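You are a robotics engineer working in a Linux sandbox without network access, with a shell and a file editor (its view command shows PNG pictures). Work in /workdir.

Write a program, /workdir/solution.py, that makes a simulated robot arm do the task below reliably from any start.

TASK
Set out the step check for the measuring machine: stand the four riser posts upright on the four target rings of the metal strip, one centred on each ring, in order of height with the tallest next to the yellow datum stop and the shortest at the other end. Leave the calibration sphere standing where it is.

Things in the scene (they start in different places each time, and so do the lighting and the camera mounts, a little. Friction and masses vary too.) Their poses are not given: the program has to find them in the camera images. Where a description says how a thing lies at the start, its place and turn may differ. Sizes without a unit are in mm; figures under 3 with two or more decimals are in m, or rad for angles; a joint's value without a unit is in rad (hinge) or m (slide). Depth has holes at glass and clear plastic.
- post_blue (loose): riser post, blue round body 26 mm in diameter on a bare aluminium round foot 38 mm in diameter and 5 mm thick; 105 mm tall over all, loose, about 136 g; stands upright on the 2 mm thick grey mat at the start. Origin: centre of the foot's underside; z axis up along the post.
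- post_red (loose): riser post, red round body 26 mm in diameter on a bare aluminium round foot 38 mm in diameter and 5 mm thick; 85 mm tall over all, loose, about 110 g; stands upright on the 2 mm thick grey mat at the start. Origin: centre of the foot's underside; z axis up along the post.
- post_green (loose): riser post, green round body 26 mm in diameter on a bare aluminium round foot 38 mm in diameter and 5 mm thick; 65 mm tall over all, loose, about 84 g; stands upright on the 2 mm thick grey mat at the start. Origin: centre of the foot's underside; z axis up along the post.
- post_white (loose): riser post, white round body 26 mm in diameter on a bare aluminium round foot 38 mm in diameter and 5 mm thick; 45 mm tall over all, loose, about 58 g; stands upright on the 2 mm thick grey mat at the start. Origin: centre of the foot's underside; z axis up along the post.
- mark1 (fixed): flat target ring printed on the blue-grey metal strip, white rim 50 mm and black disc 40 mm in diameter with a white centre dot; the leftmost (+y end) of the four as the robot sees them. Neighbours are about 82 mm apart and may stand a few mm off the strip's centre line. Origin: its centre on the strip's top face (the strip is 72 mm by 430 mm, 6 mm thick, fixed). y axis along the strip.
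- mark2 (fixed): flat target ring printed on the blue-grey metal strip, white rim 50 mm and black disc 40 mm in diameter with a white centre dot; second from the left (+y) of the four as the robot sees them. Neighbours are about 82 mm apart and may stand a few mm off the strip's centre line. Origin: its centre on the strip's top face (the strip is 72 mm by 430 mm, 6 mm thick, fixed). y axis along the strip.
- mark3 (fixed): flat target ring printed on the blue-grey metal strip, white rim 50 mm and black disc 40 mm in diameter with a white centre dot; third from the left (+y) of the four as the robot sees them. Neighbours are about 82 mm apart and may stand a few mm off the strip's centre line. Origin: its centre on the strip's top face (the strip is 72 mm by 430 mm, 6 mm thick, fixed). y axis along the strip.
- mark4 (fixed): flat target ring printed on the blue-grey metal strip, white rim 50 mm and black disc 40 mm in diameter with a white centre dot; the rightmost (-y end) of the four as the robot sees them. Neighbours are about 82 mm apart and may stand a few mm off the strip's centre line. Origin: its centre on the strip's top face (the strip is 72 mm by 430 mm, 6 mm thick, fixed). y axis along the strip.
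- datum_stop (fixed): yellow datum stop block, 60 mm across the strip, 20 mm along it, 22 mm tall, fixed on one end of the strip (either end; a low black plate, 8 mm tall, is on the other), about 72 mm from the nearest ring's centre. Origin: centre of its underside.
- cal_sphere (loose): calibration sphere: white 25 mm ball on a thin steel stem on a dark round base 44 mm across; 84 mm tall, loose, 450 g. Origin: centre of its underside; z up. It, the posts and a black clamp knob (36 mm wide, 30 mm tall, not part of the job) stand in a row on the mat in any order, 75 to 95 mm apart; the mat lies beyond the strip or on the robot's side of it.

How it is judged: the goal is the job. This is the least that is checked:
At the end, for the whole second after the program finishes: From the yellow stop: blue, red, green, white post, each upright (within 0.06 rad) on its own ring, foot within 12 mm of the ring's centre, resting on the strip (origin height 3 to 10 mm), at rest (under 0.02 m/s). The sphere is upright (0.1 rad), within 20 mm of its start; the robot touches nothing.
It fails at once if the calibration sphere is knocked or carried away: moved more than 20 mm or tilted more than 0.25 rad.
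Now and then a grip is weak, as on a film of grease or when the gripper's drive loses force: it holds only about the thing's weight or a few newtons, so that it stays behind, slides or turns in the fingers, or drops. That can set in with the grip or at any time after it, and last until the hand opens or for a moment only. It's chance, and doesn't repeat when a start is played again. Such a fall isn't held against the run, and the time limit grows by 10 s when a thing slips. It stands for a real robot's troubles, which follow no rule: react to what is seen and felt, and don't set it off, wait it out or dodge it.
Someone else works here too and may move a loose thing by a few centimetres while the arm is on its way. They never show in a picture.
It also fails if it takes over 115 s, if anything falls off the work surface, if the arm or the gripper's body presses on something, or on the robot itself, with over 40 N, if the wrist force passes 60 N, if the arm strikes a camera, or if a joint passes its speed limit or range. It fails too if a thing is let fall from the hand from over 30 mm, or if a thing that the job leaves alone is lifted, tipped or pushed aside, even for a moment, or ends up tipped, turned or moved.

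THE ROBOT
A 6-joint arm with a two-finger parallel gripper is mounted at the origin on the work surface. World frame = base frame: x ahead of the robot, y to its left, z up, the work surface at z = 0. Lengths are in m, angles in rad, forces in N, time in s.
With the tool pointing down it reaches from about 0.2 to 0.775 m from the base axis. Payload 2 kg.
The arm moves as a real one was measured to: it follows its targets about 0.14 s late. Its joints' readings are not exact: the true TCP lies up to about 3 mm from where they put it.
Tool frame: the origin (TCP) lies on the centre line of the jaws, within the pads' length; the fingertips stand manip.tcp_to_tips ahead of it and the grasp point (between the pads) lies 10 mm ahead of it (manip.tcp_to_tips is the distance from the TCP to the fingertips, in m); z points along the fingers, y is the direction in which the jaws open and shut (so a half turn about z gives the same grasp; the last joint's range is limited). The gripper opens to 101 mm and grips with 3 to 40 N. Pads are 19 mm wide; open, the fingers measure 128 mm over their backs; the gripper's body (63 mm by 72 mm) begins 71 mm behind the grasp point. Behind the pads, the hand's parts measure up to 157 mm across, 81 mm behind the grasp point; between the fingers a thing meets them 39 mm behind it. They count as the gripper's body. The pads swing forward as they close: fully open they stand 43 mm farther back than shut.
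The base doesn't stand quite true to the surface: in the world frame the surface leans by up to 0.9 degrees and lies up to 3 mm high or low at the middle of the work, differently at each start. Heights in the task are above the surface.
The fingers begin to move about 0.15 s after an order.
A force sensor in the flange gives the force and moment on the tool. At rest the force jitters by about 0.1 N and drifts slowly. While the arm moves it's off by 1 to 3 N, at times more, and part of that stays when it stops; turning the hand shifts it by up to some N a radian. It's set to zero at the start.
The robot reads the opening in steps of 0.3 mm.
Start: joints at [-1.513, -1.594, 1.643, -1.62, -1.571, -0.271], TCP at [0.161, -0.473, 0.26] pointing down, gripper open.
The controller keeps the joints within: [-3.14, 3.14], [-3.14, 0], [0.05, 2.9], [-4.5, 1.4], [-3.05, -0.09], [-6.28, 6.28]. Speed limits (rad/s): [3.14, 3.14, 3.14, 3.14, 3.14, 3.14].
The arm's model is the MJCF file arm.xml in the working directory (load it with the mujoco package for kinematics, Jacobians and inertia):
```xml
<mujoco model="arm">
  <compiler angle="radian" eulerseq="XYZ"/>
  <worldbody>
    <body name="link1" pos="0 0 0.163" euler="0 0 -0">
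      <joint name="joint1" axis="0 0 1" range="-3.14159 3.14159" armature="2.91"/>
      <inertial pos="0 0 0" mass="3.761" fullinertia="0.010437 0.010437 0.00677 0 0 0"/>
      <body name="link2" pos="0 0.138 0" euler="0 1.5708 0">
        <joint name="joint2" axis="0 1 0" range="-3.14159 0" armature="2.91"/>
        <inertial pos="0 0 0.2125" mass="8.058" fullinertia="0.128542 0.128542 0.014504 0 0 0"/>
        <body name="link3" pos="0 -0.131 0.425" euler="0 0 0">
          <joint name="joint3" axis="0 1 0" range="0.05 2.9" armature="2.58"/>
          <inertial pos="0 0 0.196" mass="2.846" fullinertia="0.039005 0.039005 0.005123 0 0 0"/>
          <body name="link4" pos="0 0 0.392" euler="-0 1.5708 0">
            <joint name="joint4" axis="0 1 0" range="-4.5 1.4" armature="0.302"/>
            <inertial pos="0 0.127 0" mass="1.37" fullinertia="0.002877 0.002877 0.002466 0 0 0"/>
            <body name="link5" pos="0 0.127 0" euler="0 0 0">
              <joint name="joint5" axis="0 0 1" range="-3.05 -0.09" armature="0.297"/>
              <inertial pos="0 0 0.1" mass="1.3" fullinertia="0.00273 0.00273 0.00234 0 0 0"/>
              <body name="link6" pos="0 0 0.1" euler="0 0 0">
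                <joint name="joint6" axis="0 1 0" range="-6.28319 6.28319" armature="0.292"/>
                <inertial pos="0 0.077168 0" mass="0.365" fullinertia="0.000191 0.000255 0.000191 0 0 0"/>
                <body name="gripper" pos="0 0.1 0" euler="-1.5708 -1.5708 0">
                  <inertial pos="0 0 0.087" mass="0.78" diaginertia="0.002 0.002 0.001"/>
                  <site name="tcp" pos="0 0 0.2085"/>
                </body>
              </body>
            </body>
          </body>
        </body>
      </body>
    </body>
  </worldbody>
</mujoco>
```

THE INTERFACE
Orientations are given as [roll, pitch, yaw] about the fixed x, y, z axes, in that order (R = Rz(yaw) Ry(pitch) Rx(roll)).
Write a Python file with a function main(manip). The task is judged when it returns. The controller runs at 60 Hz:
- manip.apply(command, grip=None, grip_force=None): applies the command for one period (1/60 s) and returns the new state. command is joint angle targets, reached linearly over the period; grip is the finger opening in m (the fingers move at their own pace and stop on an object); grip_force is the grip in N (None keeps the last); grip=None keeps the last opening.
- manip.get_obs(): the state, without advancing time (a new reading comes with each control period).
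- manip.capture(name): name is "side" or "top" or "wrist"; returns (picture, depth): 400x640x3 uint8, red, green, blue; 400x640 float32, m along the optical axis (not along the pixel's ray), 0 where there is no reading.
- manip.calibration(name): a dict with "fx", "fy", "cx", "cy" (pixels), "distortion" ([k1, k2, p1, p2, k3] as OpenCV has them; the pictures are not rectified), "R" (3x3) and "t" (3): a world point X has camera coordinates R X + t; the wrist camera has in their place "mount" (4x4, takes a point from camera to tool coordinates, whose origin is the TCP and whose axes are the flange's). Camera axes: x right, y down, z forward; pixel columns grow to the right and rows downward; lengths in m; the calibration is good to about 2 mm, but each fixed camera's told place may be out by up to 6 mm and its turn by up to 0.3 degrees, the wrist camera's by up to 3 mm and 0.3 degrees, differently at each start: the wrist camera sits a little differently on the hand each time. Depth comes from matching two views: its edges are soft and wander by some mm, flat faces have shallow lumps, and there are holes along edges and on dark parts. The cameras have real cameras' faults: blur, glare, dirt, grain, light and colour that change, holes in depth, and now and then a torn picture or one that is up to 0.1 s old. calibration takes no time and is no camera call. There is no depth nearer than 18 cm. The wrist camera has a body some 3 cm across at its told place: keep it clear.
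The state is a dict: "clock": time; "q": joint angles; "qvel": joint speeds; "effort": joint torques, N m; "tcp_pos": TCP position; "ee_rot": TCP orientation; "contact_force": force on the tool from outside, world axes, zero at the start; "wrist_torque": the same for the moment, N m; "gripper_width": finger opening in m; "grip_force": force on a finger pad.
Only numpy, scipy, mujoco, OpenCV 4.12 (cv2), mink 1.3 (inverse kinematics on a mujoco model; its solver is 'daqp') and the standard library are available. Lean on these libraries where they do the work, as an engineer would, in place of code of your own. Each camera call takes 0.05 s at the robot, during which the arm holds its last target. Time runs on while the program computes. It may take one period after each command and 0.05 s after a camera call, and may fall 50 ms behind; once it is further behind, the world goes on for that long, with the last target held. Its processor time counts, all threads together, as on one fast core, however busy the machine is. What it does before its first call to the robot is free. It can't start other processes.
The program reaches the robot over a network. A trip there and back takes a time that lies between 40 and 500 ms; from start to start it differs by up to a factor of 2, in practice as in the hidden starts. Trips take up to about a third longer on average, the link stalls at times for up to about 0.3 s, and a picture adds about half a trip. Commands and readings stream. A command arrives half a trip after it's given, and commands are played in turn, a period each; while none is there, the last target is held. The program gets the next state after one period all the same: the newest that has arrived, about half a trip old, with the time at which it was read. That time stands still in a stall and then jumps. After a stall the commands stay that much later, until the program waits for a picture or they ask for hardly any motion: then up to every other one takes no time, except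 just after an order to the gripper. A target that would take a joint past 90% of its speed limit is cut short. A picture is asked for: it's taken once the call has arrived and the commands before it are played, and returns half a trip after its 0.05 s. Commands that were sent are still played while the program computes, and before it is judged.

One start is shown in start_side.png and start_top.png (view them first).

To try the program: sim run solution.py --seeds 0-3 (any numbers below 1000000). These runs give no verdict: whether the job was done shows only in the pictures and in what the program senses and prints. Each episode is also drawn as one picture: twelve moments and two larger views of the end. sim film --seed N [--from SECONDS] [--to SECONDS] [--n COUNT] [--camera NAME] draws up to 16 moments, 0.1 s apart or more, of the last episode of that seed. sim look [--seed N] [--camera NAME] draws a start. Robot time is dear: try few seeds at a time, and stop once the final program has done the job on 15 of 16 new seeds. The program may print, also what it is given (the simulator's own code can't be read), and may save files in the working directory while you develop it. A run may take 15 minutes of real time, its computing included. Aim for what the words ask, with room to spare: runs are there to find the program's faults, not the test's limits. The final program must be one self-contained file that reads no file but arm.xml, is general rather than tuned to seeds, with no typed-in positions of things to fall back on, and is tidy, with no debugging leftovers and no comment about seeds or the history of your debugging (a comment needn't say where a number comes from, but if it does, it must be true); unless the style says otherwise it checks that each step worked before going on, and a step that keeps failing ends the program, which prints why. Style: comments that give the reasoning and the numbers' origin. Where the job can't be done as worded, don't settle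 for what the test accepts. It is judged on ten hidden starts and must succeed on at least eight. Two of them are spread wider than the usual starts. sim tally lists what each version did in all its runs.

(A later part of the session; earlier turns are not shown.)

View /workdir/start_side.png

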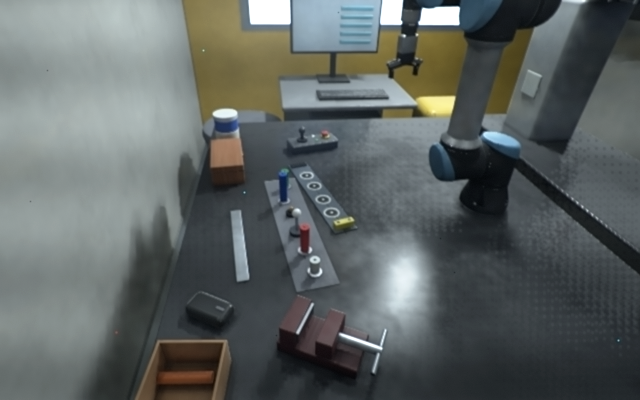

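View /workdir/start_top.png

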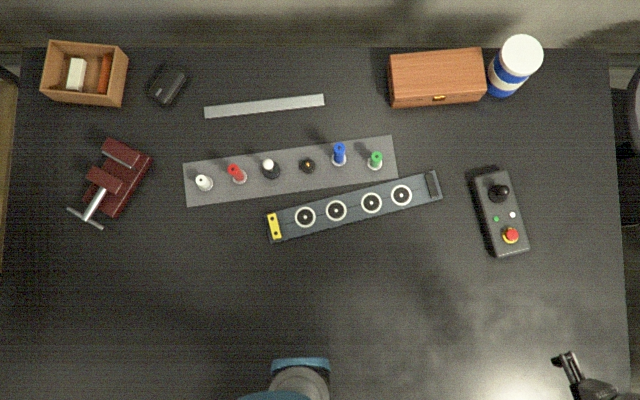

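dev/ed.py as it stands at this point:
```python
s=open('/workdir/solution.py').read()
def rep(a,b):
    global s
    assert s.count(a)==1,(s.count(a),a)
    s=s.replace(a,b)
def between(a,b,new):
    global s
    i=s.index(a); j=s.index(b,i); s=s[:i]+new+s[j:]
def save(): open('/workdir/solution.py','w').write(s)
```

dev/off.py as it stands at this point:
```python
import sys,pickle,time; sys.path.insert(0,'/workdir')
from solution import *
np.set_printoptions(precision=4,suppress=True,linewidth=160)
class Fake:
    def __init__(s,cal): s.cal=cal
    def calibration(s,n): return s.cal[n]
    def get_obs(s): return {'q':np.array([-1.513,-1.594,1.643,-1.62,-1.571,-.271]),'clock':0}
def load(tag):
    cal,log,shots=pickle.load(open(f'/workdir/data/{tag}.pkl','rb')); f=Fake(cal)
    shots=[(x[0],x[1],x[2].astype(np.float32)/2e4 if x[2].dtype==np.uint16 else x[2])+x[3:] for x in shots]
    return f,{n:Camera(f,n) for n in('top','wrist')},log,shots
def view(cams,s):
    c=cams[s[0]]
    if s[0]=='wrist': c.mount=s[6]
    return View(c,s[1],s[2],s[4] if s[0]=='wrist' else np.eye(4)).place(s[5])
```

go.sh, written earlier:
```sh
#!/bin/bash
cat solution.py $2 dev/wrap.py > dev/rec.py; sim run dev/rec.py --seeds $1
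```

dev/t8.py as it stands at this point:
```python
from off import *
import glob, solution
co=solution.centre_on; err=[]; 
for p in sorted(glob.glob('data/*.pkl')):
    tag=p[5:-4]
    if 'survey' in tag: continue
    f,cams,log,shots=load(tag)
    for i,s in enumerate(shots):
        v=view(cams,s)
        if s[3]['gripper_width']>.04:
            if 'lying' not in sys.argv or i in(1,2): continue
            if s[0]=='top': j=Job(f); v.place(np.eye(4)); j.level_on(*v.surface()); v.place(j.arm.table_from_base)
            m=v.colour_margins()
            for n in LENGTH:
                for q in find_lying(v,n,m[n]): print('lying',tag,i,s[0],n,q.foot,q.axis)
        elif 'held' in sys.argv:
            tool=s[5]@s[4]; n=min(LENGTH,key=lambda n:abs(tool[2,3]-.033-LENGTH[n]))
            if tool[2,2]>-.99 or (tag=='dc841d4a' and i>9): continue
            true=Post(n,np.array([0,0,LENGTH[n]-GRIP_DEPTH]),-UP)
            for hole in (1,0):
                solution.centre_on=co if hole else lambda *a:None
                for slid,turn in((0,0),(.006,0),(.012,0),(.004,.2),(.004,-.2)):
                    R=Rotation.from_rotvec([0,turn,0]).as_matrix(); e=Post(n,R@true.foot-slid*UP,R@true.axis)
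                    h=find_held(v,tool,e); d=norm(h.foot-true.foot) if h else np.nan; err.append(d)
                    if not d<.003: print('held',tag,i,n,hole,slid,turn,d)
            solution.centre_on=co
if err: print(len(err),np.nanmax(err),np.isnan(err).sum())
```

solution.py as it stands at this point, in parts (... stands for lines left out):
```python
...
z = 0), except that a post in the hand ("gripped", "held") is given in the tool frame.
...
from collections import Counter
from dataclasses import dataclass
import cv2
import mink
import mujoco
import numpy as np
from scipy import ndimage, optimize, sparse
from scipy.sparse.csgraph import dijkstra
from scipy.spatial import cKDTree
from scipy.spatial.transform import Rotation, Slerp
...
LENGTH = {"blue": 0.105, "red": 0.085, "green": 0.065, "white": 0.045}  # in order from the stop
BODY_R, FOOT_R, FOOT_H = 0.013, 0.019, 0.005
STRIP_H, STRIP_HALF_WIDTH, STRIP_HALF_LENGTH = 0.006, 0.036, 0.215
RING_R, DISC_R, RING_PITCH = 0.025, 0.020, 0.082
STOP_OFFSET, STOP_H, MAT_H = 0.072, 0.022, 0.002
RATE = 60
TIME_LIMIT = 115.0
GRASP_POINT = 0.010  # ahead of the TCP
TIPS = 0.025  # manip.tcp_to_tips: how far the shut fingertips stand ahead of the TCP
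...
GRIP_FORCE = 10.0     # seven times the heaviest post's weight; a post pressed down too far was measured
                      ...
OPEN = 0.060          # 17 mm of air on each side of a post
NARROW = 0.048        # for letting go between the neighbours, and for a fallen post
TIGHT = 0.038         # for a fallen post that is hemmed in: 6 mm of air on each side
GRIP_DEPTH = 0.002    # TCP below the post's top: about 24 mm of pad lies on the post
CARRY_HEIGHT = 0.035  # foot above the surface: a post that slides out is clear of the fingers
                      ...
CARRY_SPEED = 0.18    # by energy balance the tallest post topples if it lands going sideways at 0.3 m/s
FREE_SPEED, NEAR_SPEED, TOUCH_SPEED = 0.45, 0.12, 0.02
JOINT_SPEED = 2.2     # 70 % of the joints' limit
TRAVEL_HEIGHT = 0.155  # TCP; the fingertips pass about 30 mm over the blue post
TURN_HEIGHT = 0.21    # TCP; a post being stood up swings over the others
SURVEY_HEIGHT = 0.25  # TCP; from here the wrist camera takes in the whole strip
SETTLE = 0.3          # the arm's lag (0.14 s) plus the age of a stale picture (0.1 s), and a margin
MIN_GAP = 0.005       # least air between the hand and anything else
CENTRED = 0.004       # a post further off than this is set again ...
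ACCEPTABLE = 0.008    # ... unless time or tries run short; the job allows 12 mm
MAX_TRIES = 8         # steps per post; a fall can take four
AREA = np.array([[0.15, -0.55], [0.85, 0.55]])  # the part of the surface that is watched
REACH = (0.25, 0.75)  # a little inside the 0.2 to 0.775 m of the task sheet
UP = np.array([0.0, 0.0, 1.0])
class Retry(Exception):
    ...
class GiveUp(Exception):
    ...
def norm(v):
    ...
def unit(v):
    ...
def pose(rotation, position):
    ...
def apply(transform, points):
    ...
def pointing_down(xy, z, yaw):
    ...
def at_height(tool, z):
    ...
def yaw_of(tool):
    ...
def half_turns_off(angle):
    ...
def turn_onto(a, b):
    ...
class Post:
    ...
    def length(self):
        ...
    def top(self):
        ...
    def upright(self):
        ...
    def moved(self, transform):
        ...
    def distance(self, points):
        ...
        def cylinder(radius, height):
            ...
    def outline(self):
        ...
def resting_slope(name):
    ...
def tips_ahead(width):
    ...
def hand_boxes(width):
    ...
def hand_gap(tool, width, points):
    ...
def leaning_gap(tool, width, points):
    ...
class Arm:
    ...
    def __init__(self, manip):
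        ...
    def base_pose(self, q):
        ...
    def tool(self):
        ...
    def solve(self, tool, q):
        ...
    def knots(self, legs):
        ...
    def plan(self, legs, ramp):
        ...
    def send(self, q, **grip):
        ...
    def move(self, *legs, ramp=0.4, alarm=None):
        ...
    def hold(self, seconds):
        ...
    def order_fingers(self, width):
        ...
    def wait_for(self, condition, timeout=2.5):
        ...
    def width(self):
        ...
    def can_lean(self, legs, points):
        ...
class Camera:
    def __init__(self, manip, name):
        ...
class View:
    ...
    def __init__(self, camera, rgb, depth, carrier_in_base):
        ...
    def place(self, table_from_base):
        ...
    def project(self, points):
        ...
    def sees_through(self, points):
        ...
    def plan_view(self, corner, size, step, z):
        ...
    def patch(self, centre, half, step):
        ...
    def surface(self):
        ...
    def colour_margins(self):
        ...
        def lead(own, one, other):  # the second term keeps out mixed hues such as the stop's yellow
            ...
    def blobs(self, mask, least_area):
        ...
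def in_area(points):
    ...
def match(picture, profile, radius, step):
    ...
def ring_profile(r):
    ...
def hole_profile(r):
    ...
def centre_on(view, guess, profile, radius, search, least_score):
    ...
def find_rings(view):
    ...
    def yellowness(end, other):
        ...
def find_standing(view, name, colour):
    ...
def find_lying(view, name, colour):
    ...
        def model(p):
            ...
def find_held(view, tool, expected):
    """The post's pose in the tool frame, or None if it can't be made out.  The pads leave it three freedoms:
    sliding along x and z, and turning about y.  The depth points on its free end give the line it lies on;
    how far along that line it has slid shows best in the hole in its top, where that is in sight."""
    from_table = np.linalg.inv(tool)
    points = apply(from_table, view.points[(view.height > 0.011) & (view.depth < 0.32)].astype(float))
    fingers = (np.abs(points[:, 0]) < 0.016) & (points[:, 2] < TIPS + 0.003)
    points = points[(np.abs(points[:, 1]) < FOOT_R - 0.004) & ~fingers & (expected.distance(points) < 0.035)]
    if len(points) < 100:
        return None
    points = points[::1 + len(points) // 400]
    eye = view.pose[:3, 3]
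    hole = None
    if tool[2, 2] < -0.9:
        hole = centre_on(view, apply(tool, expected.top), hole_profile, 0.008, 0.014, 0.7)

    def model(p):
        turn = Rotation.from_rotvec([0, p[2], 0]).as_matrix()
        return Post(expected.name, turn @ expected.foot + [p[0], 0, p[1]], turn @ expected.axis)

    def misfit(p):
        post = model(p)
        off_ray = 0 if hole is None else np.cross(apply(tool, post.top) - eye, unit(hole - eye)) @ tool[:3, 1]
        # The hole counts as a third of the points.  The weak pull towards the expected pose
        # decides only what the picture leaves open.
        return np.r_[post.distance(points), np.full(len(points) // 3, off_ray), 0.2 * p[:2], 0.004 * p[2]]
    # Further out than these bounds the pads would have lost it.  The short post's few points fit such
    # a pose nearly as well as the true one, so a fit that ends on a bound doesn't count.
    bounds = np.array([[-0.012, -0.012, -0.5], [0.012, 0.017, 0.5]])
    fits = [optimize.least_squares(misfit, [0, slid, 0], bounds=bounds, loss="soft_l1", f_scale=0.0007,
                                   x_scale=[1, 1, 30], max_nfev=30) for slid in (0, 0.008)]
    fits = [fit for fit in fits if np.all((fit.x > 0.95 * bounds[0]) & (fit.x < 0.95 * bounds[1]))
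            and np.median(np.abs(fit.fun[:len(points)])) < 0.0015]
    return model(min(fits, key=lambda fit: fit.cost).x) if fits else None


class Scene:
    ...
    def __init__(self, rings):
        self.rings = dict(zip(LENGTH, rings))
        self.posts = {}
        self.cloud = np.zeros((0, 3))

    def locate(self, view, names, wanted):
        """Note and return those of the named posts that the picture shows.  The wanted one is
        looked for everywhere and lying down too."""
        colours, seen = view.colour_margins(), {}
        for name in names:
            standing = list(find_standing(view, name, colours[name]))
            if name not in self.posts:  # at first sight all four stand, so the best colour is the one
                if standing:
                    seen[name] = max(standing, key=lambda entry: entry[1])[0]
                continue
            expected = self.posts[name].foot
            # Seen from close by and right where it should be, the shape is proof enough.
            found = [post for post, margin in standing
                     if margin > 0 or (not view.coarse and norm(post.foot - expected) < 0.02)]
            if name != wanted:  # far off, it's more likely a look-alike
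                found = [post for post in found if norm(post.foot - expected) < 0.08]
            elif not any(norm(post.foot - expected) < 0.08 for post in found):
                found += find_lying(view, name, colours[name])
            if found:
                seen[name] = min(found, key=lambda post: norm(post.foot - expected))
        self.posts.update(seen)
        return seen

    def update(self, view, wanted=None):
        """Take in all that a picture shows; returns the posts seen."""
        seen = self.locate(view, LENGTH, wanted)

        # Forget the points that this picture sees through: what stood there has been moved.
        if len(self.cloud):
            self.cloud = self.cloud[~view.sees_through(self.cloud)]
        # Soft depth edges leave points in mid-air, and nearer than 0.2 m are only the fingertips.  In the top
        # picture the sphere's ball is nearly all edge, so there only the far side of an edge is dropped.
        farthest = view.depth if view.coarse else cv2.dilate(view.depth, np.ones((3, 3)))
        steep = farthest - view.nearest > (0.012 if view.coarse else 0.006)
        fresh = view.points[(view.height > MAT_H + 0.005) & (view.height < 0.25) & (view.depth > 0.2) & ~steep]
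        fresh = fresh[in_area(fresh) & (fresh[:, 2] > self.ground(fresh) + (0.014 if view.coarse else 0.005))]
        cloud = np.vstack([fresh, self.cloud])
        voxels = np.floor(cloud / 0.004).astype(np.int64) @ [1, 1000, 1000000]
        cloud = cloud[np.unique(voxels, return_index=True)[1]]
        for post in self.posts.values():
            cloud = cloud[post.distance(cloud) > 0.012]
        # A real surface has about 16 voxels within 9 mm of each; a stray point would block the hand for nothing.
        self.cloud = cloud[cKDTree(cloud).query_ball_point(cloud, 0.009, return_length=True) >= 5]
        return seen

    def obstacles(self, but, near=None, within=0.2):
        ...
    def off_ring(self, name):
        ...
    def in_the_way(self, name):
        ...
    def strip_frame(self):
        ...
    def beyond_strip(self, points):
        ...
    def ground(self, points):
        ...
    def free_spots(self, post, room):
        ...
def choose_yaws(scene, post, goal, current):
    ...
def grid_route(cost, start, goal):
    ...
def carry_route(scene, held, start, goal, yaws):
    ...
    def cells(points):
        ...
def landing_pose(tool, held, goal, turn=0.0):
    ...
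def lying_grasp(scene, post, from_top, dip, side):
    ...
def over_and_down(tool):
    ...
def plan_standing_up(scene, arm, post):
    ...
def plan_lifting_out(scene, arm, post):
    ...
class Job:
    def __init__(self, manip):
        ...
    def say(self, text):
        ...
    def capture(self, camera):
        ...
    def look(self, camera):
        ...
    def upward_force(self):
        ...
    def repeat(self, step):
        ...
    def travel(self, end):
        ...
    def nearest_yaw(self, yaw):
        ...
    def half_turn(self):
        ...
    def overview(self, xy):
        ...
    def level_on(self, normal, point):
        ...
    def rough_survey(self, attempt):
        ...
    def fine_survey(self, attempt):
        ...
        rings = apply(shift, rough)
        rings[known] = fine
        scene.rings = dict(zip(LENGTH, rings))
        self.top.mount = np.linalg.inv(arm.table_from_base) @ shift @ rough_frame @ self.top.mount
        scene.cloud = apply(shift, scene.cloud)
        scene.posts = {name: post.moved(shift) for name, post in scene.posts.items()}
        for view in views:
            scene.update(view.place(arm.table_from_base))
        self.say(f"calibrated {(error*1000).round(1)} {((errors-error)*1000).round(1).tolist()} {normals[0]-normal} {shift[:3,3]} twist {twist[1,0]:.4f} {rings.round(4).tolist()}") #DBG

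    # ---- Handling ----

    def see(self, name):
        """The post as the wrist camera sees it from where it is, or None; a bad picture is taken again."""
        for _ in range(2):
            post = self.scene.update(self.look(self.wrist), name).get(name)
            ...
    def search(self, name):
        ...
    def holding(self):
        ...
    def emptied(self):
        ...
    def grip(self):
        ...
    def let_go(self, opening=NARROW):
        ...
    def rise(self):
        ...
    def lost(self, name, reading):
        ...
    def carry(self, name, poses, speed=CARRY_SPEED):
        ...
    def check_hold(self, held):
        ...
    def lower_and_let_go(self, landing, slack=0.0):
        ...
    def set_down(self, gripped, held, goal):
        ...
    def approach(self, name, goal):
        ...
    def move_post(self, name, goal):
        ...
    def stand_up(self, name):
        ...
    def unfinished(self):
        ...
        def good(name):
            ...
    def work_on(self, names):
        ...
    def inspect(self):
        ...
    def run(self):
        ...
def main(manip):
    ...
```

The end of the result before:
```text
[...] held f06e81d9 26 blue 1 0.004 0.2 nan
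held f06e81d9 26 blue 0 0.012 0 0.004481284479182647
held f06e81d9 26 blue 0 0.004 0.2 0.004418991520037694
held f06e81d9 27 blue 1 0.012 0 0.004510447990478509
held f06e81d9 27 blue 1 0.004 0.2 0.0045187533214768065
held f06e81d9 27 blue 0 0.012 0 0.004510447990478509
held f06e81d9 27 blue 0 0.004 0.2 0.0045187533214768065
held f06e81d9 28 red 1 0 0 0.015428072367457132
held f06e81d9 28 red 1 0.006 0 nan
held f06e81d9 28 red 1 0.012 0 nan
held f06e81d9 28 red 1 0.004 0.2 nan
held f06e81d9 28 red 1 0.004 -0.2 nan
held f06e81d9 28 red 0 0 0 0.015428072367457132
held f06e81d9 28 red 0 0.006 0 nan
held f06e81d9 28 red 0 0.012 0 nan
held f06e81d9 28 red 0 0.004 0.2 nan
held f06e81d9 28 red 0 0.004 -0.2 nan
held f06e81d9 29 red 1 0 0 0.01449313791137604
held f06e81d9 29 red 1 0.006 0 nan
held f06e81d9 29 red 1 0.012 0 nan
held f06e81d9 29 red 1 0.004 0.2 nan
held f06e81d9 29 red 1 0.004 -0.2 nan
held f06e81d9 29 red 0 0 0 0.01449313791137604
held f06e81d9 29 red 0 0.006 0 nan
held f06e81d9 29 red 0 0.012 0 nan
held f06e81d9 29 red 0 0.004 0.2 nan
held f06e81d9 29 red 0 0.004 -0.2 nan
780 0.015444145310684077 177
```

```bash
cd /workdir; python3 - <<'EOF'
import sys; sys.path.insert(0,'dev')
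from ed import *
rep("""    fits = [optimize.least_squares(misfit, [0, slid, 0], bounds=bounds, loss="soft_l1", f_scale=0.0007,
                                   x_scale=[1, 1, 30], max_nfev=30) for slid in (0, 0.008)]
""","""    # The points on the foot fit its underside too, hence starts that are less than its thickness apart.
    fits = [optimize.least_squares(misfit, [0, slid, 0], bounds=bounds, loss="soft_l1", f_scale=0.0007,
                                   x_scale=[1, 1, 30], max_nfev=30) for slid in np.arange(0, 0.017, 0.004)]
""")
rep("""                found += find_lying(view, name, colours[name])
""","""                found += [post for post in find_lying(view, name, colours[name]) if not self.is_furniture(post)]
""")
rep("""    def update(self, view""",'''    def is_furniture(self, post):
        """Whether this "fallen post" is just something that was there before any post could fall."""
        crest = np.linspace(post.foot, post.top, 9) + BODY_R * UP
        return np.mean(cKDTree(self.furniture).query(crest)[0] < 0.007) > 0.5

    def update(self, view''')
rep("        self.cloud = np.zeros((0, 3))\n","        self.cloud = np.zeros((0, 3))\n        self.furniture = self.cloud  # the cloud as the survey leaves it\n")
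rep("""            scene.update(view.place(arm.table_from_base))
""","""            scene.update(view.place(arm.table_from_base))
        scene.furniture = scene.cloud
""")
save()
EOF
cat > dev/t8.py <<'EOF'
from off import *
import glob, solution
co=solution.centre_on; err=[]; tm=[]
for p in sorted(glob.glob('data/*.pkl')):
    tag=p[5:-4]
    if 'survey' in tag: continue
    f,cams,log,shots=load(tag); j=Job(f); it=iter(shots[1:] if tag=='d327af89' else shots)
    j.arm.send=lambda q,**k:setattr(j.arm,'q',q); j.say=lambda t:None
    def look(c):
        s=next(it); return View(c,s[1],s[2],s[4] if s[0]=='wrist' else np.eye(4)).place(j.arm.table_from_base)
    j.look=look; j.rough_survey(0); j.fine_survey(0); sc=j.scene; last=0
    for i,s in enumerate(shots):
        v=view(cams,s) if s[0]=='wrist' else View(j.top,s[1],s[2],np.eye(4)).place(j.arm.table_from_base)
        tool=s[5]@s[4]
        if s[3]['gripper_width']>.04:
            last=0
            if i in(1,2): continue
            m=v.colour_margins()
            for n in LENGTH:
                for q in find_lying(v,n,m[n]):
                    if not sc.is_furniture(q): print('lying',tag,i,s[0],n,q.foot,q.axis)
        else:
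            last+=1; n=min(LENGTH,key=lambda n:abs(tool[2,3]-.033-LENGTH[n]))
            if last>2 or tool[2,2]>-.99 or (tag=='dc841d4a' and i>9): continue
            true=Post(n,np.array([0,0,LENGTH[n]-GRIP_DEPTH]),-UP)
            for hole in (1,0):
                solution.centre_on=co if hole else lambda *a:None
                for slid,turn in((0,0),(.006,0),(.012,0),(.004,.2),(.004,-.2)):
                    R=Rotation.from_rotvec([0,turn,0]).as_matrix(); e=Post(n,R@true.foot-slid*UP,R@true.axis)
                    t=time.process_time(); h=find_held(v,tool,e); tm.append(time.process_time()-t); d=norm(h.foot-true.foot) if h else np.nan; err.append(d)
                    if not d<.003: print('held',tag,i,n,hole,slid,turn,d)
            solution.centre_on=co
print(len(err),np.nanmax(err),np.isnan(err).sum(),np.mean(tm))
EOF
python3 dev/t8.py | tail -40
```

```text
held 7ba23a6c 20 blue 0 0.004 0.2 0.0045820871881649015
held 7ba23a6c 21 blue 1 0.004 0.2 0.0046913054546099675
held 7ba23a6c 21 blue 0 0.004 0.2 0.0046913054546099675
held 95082d82 20 blue 0 0.004 0.2 0.004650846849463574
held 95082d82 21 blue 0 0.004 0.2 0.004673787557438214
held af441d65 19 red 0 0.004 0.2 0.004190959690458878
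held af441d65 26 blue 0 0.004 0.2 0.004615748788329351
held af441d65 27 blue 0 0.004 0.2 0.004575029044421203
held bdf78b5b 29 blue 0 0.004 0.2 0.0048459899432847274
held bdf78b5b 30 blue 1 0.004 0.2 0.004709284483727639
held bdf78b5b 30 blue 0 0.004 0.2 0.004709284483727639
lying d327af89 6 wrist red [ 0.345  -0.3728  0.0192] [ 0.8232 -0.5625 -0.0773]
lying d327af89 7 wrist red [ 0.3453 -0.3725  0.0187] [ 0.8132 -0.5773 -0.0737]
lying d327af89 8 wrist red [ 0.3451 -0.3725  0.0187] [ 0.8147 -0.5754 -0.0721]
lying d327af89 9 wrist red [ 0.2956 -0.3353  0.019 ] [ 0.8083 -0.5842 -0.0741]
lying d327af89 10 wrist red [ 0.2954 -0.3352  0.0189] [ 0.8108 -0.5808 -0.072 ]
held f06e81d9 26 blue 0 0.004 0.2 0.004418991520037694
held f06e81d9 27 blue 1 0.004 0.2 0.0045187533214768065
held f06e81d9 27 blue 0 0.004 0.2 0.0045187533214768065
500 0.0048459899432847274 0 0.10127677732200004
```

```bash
cd /workdir; (cat dev/h_topple.py; echo "WHO=['white']") > dev/h.py; dev/go.sh 14 dev/h.py | grep -v "next\|calib"; cp solution.py dev/master.py; grep -v '#DBG' dev/master.py > solution.py; awk 'length>120{print FILENAME": "FNR}' solution.py
```

```text
seed 14: ran (40.75 s, 0.65 s of it while the program computed)
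  peaks (forces smoothed over 0.04 s; joint_speed as a share of its limit): {'wrist_N': 5.66, 'joint_speed': 0.7}
  printed:
      6.6 s  saw white [0.5166 0.2111 0.0017] moved [1.  0.8 0. ]
      7.8 s  saw white [0.5168 0.2108 0.0018] moved [ 0.2 -0.3  0.1]
     14.3 s  toppled white at [0.51  0.27  0.001]
    Post(name='white', foot=array([0.50627986, 0.28318044, 0.01828014]), axis=array([-0.34533041,  0.92838066, -0.1373181 ]))
     17.7 s  lying [0.5062 0.283  0.019 ] [-0.34   0.928 -0.153]
     24.1 s  held [1.2 0.  0.7] [-0.023  0.    -0.03 ] F 11.9
     27.3 s  white stood up again
     28.7 s  saw white [0.5091 0.2745 0.0009] moved [-0.9  4.5 -0.1]
     29.9 s  saw white [0.509  0.2741 0.0009] moved [-0.1 -0.4 -0. ]
     32.3 s  held [-1.5  0.   0.3] [0.033 0.    0.001] F 9.6
     32.3 s  level 0.035 n 36 yaws [155. 155.]
     36.4 s  held [-1.3  0.   0.5] [0.026 0.    0.   ] F 9.6
     39.4 s  white set, 1.1 mm off its ring's centre
    saved baa20f43
seed 14 drawn, picture: /workdir/pics/film_43_14.png
1 run
```

```bash
cd /workdir; md5sum solution.py; sim run solution.py --seeds 400-407 | grep -v " set, [0-2]\.\|printed\|drawn"
```

```text
bfa75587d3f0943250f64bb748a2df28  solution.py
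seed 400: ran (52.97 s, 0.67 s of it while the program computed)
  peaks (forces smoothed over 0.04 s; joint_speed as a share of its limit): {'wrist_N': 8.71, 'joint_speed': 0.7}
     10.1 s  white has shifted in the fingers by 6 mm
     24.7 s  green has shifted in the fingers by 3 mm
     51.6 s  done; off centre: blue 2.2 mm, red 1.2 mm, green 0.8 mm, white 0.4 mm
seed 401: ran (49.81 s, 0.53 s of it while the program computed)
  peaks (forces smoothed over 0.04 s; joint_speed as a share of its limit): {'wrist_N': 14.86, 'joint_speed': 0.7}
     48.5 s  done; off centre: blue 1.3 mm, red 0.4 mm, green 1.2 mm, white 0.7 mm
seed 402: ran (51.92 s, 0.47 s of it while the program computed)
  peaks (forces smoothed over 0.04 s; joint_speed as a share of its limit): {'wrist_N': 9.1, 'joint_speed': 0.69}
     50.6 s  done; off centre: blue 1.1 mm, red 0.4 mm, green 0.5 mm, white 1.2 mm
seed 403: ran (52.11 s, 0.57 s of it while the program computed)
  peaks (forces smoothed over 0.04 s; joint_speed as a share of its limit): {'wrist_N': 5.05, 'joint_speed': 0.69}
     50.7 s  done; off centre: blue 0.6 mm, red 0.3 mm, green 1.2 mm, white 0.9 mm
seed 404: ran (51.05 s, 0.58 s of it while the program computed)
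  peaks (forces smoothed over 0.04 s; joint_speed as a share of its limit): {'wrist_N': 5.24, 'joint_speed': 0.69}
     49.7 s  done; off centre: blue 0.5 mm, red 0.6 mm, green 0.6 mm, white 0.6 mm
seed 405: ran (59.99 s, 0.57 s of it while the program computed)
  peaks (forces smoothed over 0.04 s; joint_speed as a share of its limit): {'wrist_N': 9.51, 'joint_speed': 0.69}
     44.6 s  blue: it slipped out of the fingers
     58.7 s  done; off centre: blue 0.8 mm, red 1.1 mm, green 1.0 mm, white 0.4 mm
seed 406: ran (51.26 s, 0.69 s of it while the program computed)
  peaks (forces smoothed over 0.04 s; joint_speed as a share of its limit): {'wrist_N': 14.37, 'joint_speed': 0.69}
     49.9 s  done; off centre: blue 1.7 mm, red 1.1 mm, green 0.9 mm, white 0.8 mm
seed 407: ran (54.33 s, 0.72 s of it while the program computed)
  peaks (forces smoothed over 0.04 s; joint_speed as a share of its limit): {'wrist_N': 13.86, 'joint_speed': 0.7}
     40.5 s  blue: it slipped out of the fingers
     53.0 s  done; off centre: blue 0.1 mm, red 0.4 mm, green 1.3 mm, white 1.6 mm
8 run
```

```bash
cd /workdir; sim run solution.py --seeds 408-415 | grep -v " set, [0-2]\.\|printed\|drawn"; python3 -c "
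import cv2,numpy as np,glob
t=[cv2.imread(glob.glob(f'pics/film_*_{s}.png')[0])[675:] for s in range(400,416)]
for k in (0,1): cv2.imwrite(f'e{k}.png',cv2.resize(np.vstack([np.hstack(t[i:i+2]) for i in range(8*k,8*k+8,2)]),None,fx=.75,fy=.75,interpolation=cv2.INTER_AREA))"
```

View /workdir/e0.png

View /workdir/e1.png

```text
seed 408: ran (50.13 s, 0.61 s of it while the program computed)
  peaks (forces smoothed over 0.04 s; joint_speed as a share of its limit): {'wrist_N': 12.11, 'joint_speed': 0.69}
     48.8 s  done; off centre: blue 1.1 mm, red 1.1 mm, green 0.3 mm, white 0.8 mm
seed 409: ran (48.45 s, 0.66 s of it while the program computed)
  peaks (forces smoothed over 0.04 s; joint_speed as a share of its limit): {'wrist_N': 14.3, 'joint_speed': 0.7}
     47.1 s  done; off centre: blue 1.2 mm, red 0.4 mm, green 0.6 mm, white 0.3 mm
seed 410: ran (48.94 s, 0.61 s of it while the program computed)
  peaks (forces smoothed over 0.04 s; joint_speed as a share of its limit): {'wrist_N': 14.6, 'joint_speed': 0.7}
     47.6 s  done; off centre: blue 0.7 mm, red 0.3 mm, green 0.1 mm, white 0.0 mm
seed 411: ran (52.42 s, 0.63 s of it while the program computed)
  peaks (forces smoothed over 0.04 s; joint_speed as a share of its limit): {'wrist_N': 6.71, 'joint_speed': 0.69}
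     51.1 s  done; off centre: blue 0.6 mm, red 0.6 mm, green 0.4 mm, white 0.4 mm
seed 412: ran (48.93 s, 0.42 s of it while the program computed)
  peaks (forces smoothed over 0.04 s; joint_speed as a share of its limit): {'wrist_N': 7.27, 'joint_speed': 0.69}
     47.6 s  done; off centre: blue 1.0 mm, red 0.9 mm, green 0.3 mm, white 0.7 mm
seed 413: ran (61.53 s, 0.73 s of it while the program computed)
  peaks (forces smoothed over 0.04 s; joint_speed as a share of its limit): {'wrist_N': 13.47, 'joint_speed': 0.7}
     30.4 s  red: it slipped out of the fingers
     36.7 s  red: it slipped out of the fingers
     60.2 s  done; off centre: blue 1.0 mm, red 1.0 mm, green 0.4 mm, white 0.7 mm
seed 414: ran (57.23 s, 0.66 s of it while the program computed)
  peaks (forces smoothed over 0.04 s; joint_speed as a share of its limit): {'wrist_N': 13.75, 'joint_speed': 0.69}
     31.4 s  red: it slipped out of the fingers
     55.9 s  done; off centre: blue 0.7 mm, red 0.8 mm, green 0.4 mm, white 0.5 mm
seed 415: ran (46.23 s, 0.49 s of it while the program computed)
  peaks (forces smoothed over 0.04 s; joint_speed as a share of its limit): {'wrist_N': 14.37, 'joint_speed': 0.69}
     44.9 s  done; off centre: blue 1.1 mm, red 0.8 mm, green 0.2 mm, white 1.0 mm
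8 run
```

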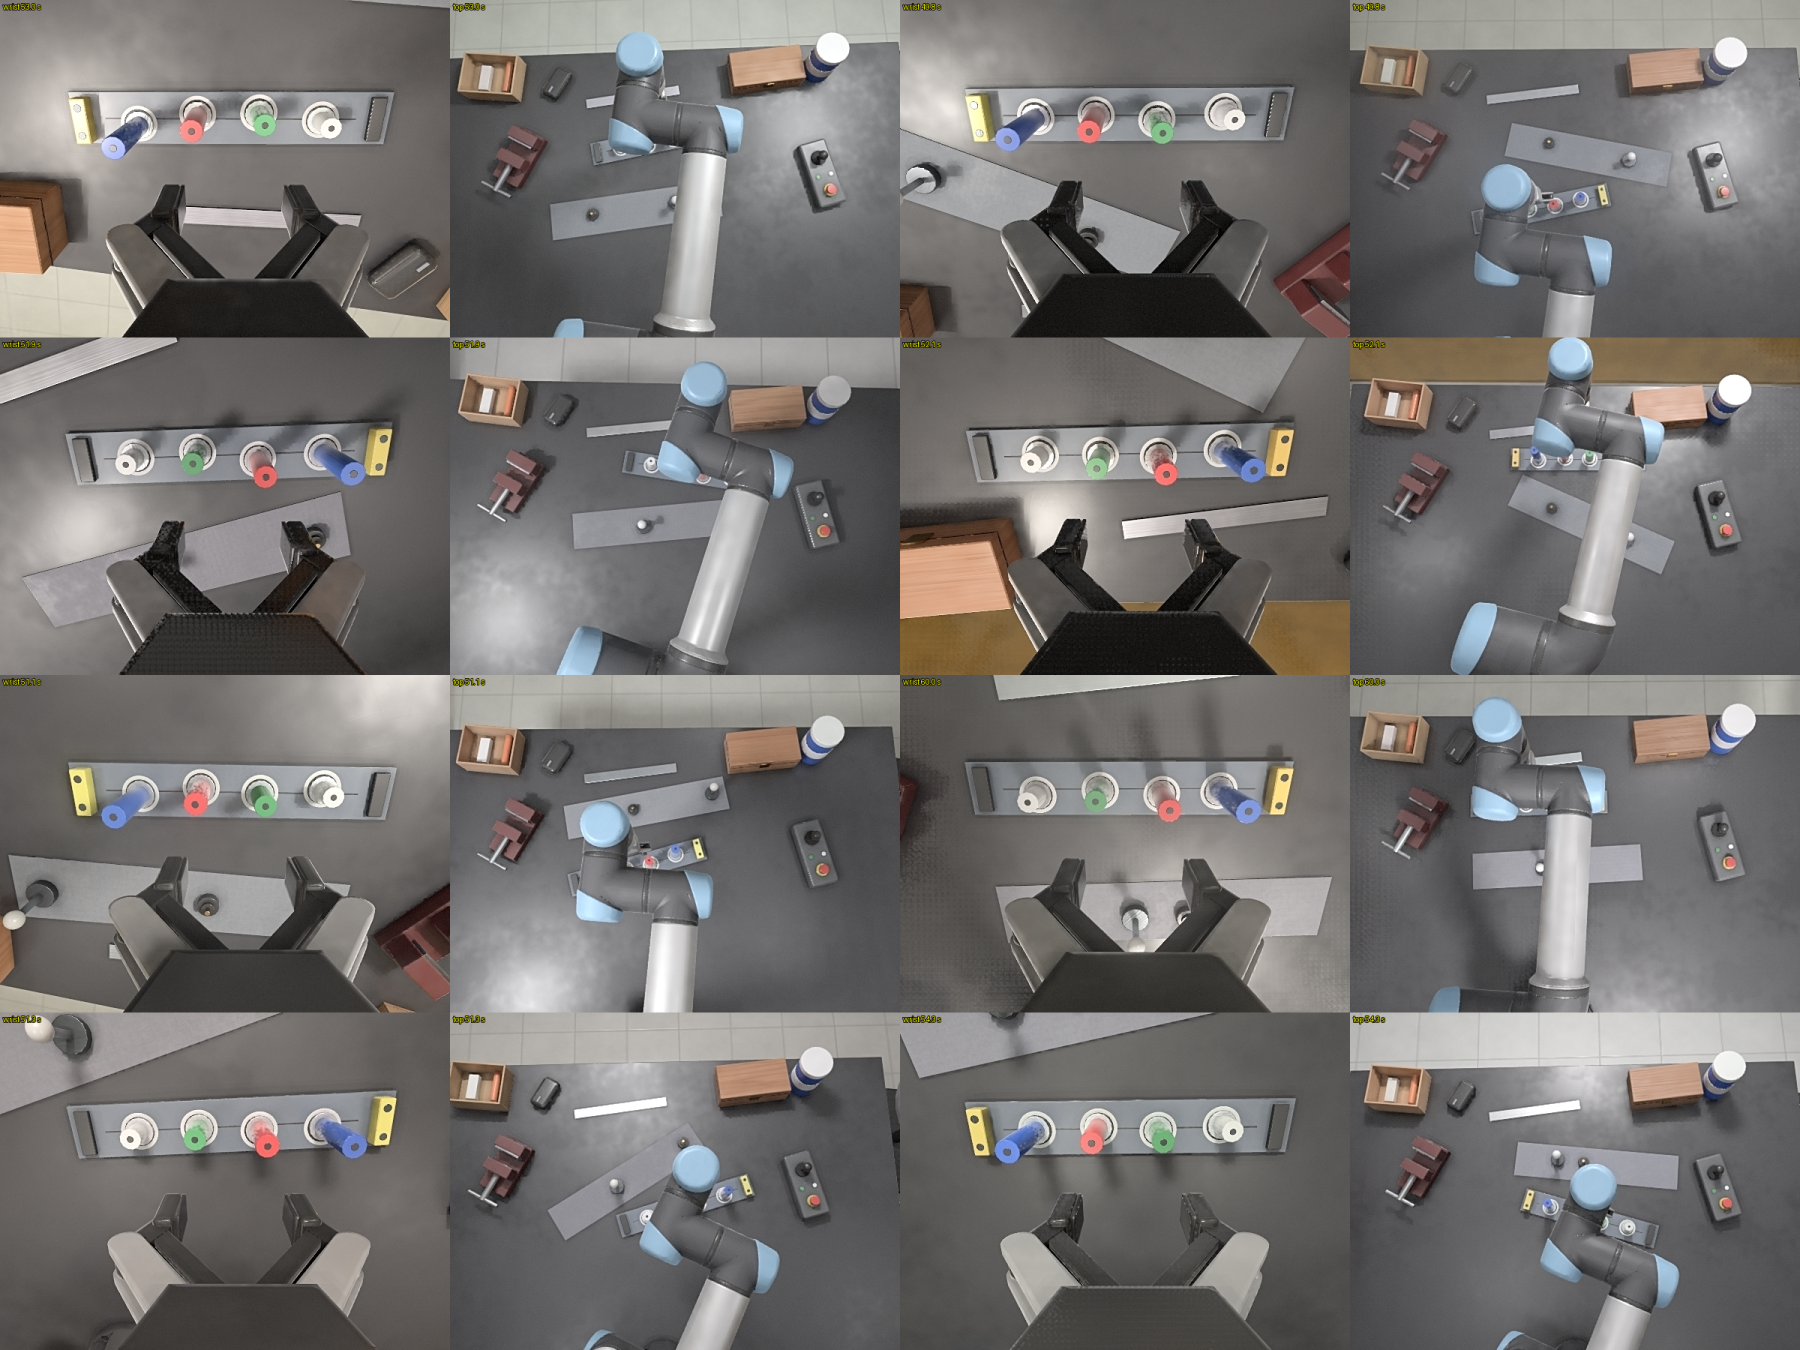

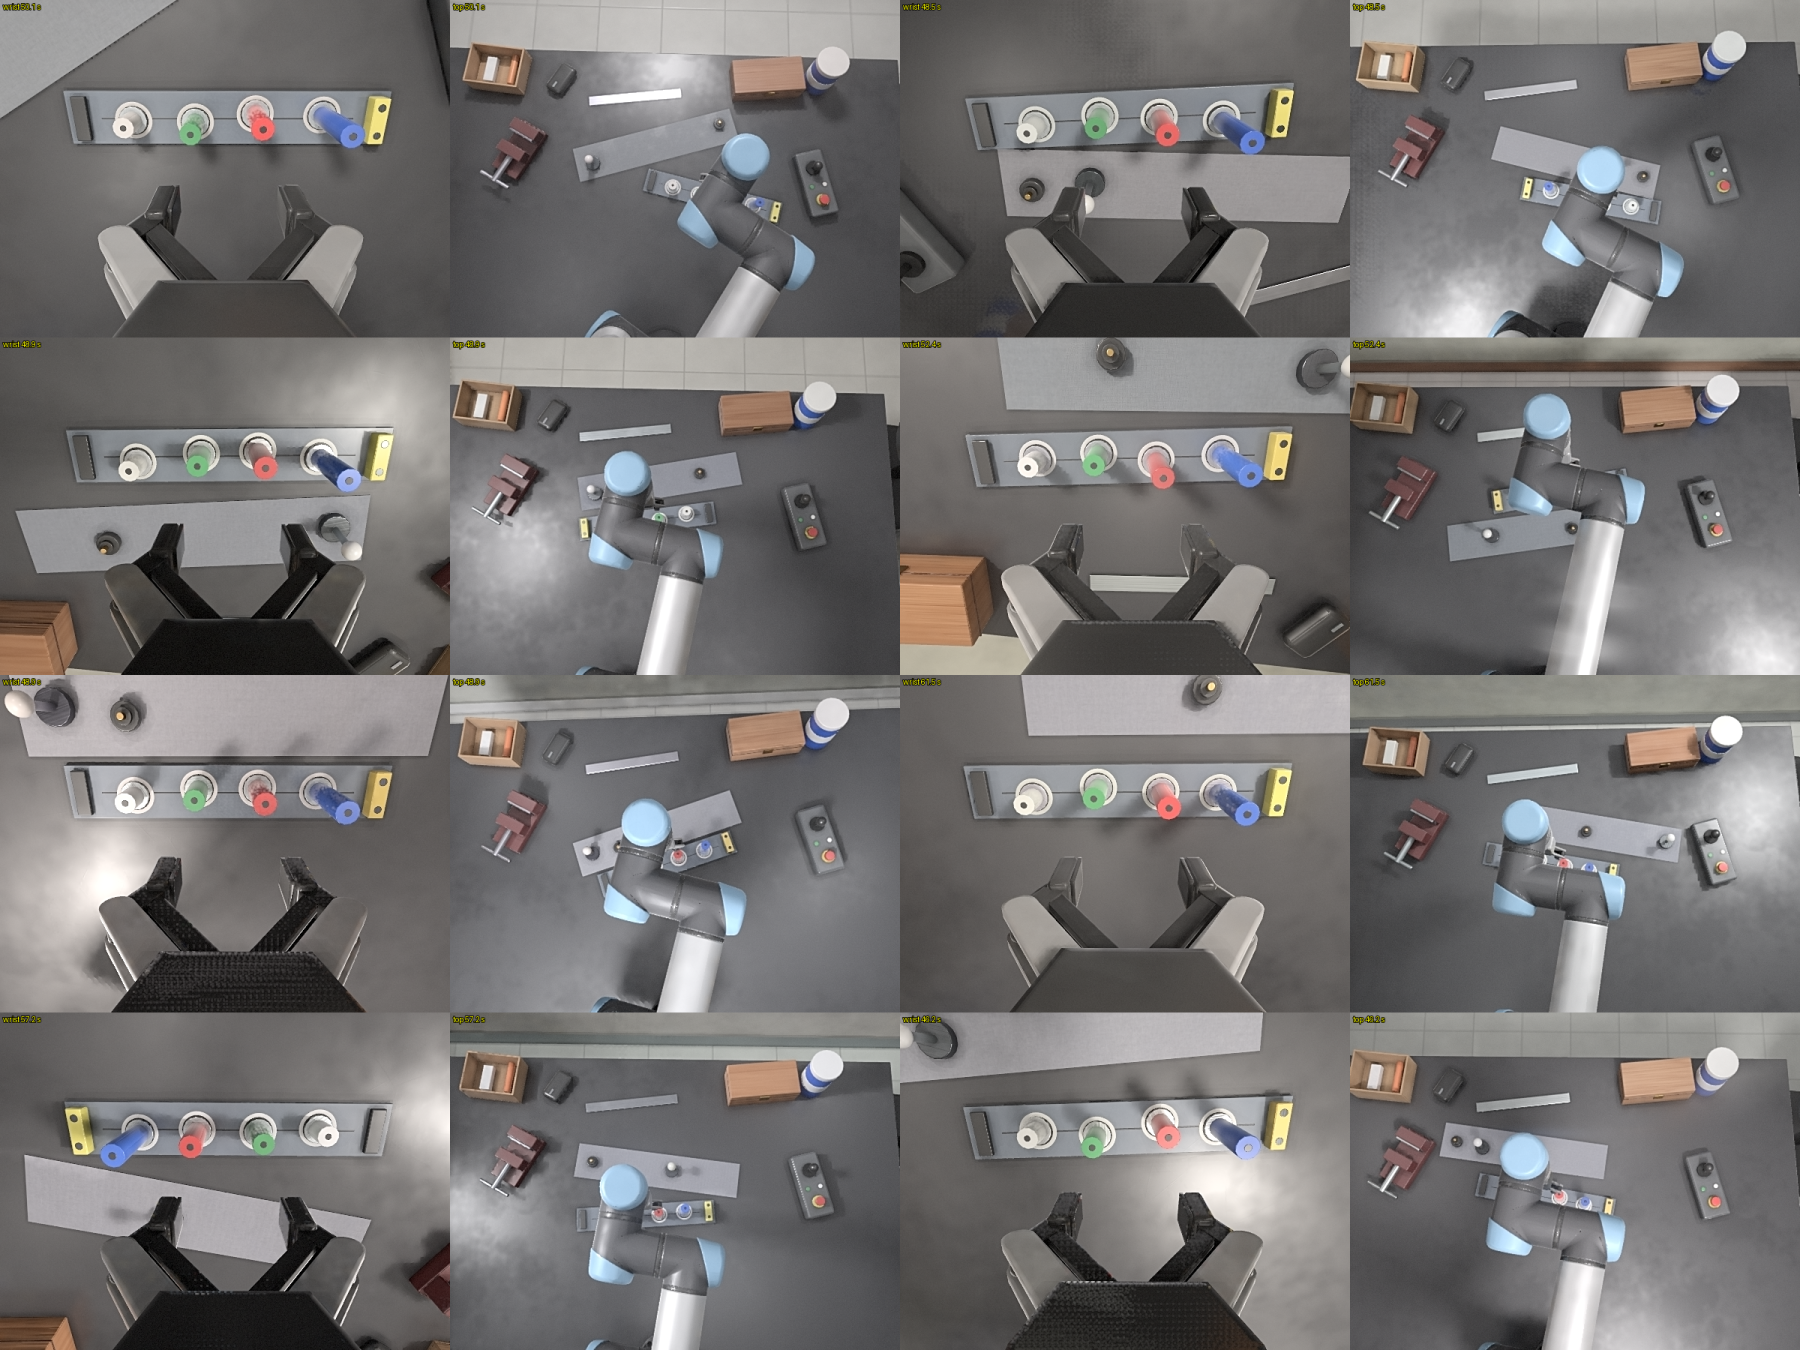

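```bash
cd /workdir; md5sum solution.py; grep -n -i "seed\|DBG\|open(" solution.py; rm -rf data m.png m2.png e0.png e1.png __pycache__; sim tally; ls
```

```text
bfa75587d3f0943250f64bb748a2df28  solution.py
versions 1-6: 10 runs
version 7, dev/rec.py: 1 runs, on seeds 9; peak wrist force 9 N, highest fall 13 mm, largest shift of a thing to be left alone 16 mm
version 8, dev/rec.py: 2 runs, on seeds 9-10; peak wrist force 43 N, highest fall 18 mm, largest shift of a thing to be left alone 0 mm
version 9, dev/rec.py: 1 runs, on seeds 11; peak wrist force 26 N, highest fall 4 mm, largest shift of a thing to be left alone 0 mm
version 10, dev/rec.py: 1 runs, on seeds 12; peak wrist force 11 N, highest fall 0 mm, largest shift of a thing to be left alone 0 mm
version 11, dev/rec.py: 1 runs, on seeds 13; peak wrist force 9 N, highest fall 0 mm, largest shift of a thing to be left alone 0 mm
version 12, solution.py: 6 runs, on seeds 100-105; peak wrist force 16 N, highest fall 0 mm, largest shift of a thing to be left alone 0 mm
version 13, solution.py: 10 runs, on seeds 102-103,200-207; peak wrist force 18 N, highest fall 0 mm, largest shift of a thing to be left alone 0 mm
version 14, dev/rec.py: 1 runs, on seeds 200; peak wrist force 10 N, highest fall 0 mm, largest shift of a thing to be left alone 0 mm
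version 15, solution.py: 8 runs, on seeds 300-307; peak wrist force 13 N, highest fall 2 mm, largest shift of a thing to be left alone 0 mm
version 16, dev/rec.py: 1 runs, on seeds 304; peak wrist force 6 N, highest fall 0 mm, largest shift of a thing to be left alone 0 mm
version 17, dev/rec.py: 1 runs, on seeds 14; peak wrist force 6 N, highest fall 1 mm, largest shift of a thing to be left alone 0 mm
version 18, solution.py as it stands: 16 runs, on seeds 400-415; peak wrist force 15 N, highest fall 0 mm, largest shift of a thing to be left alone 0 mm
arm.xml
dev
pics
solution.py
start_side.png
start_top.png
```

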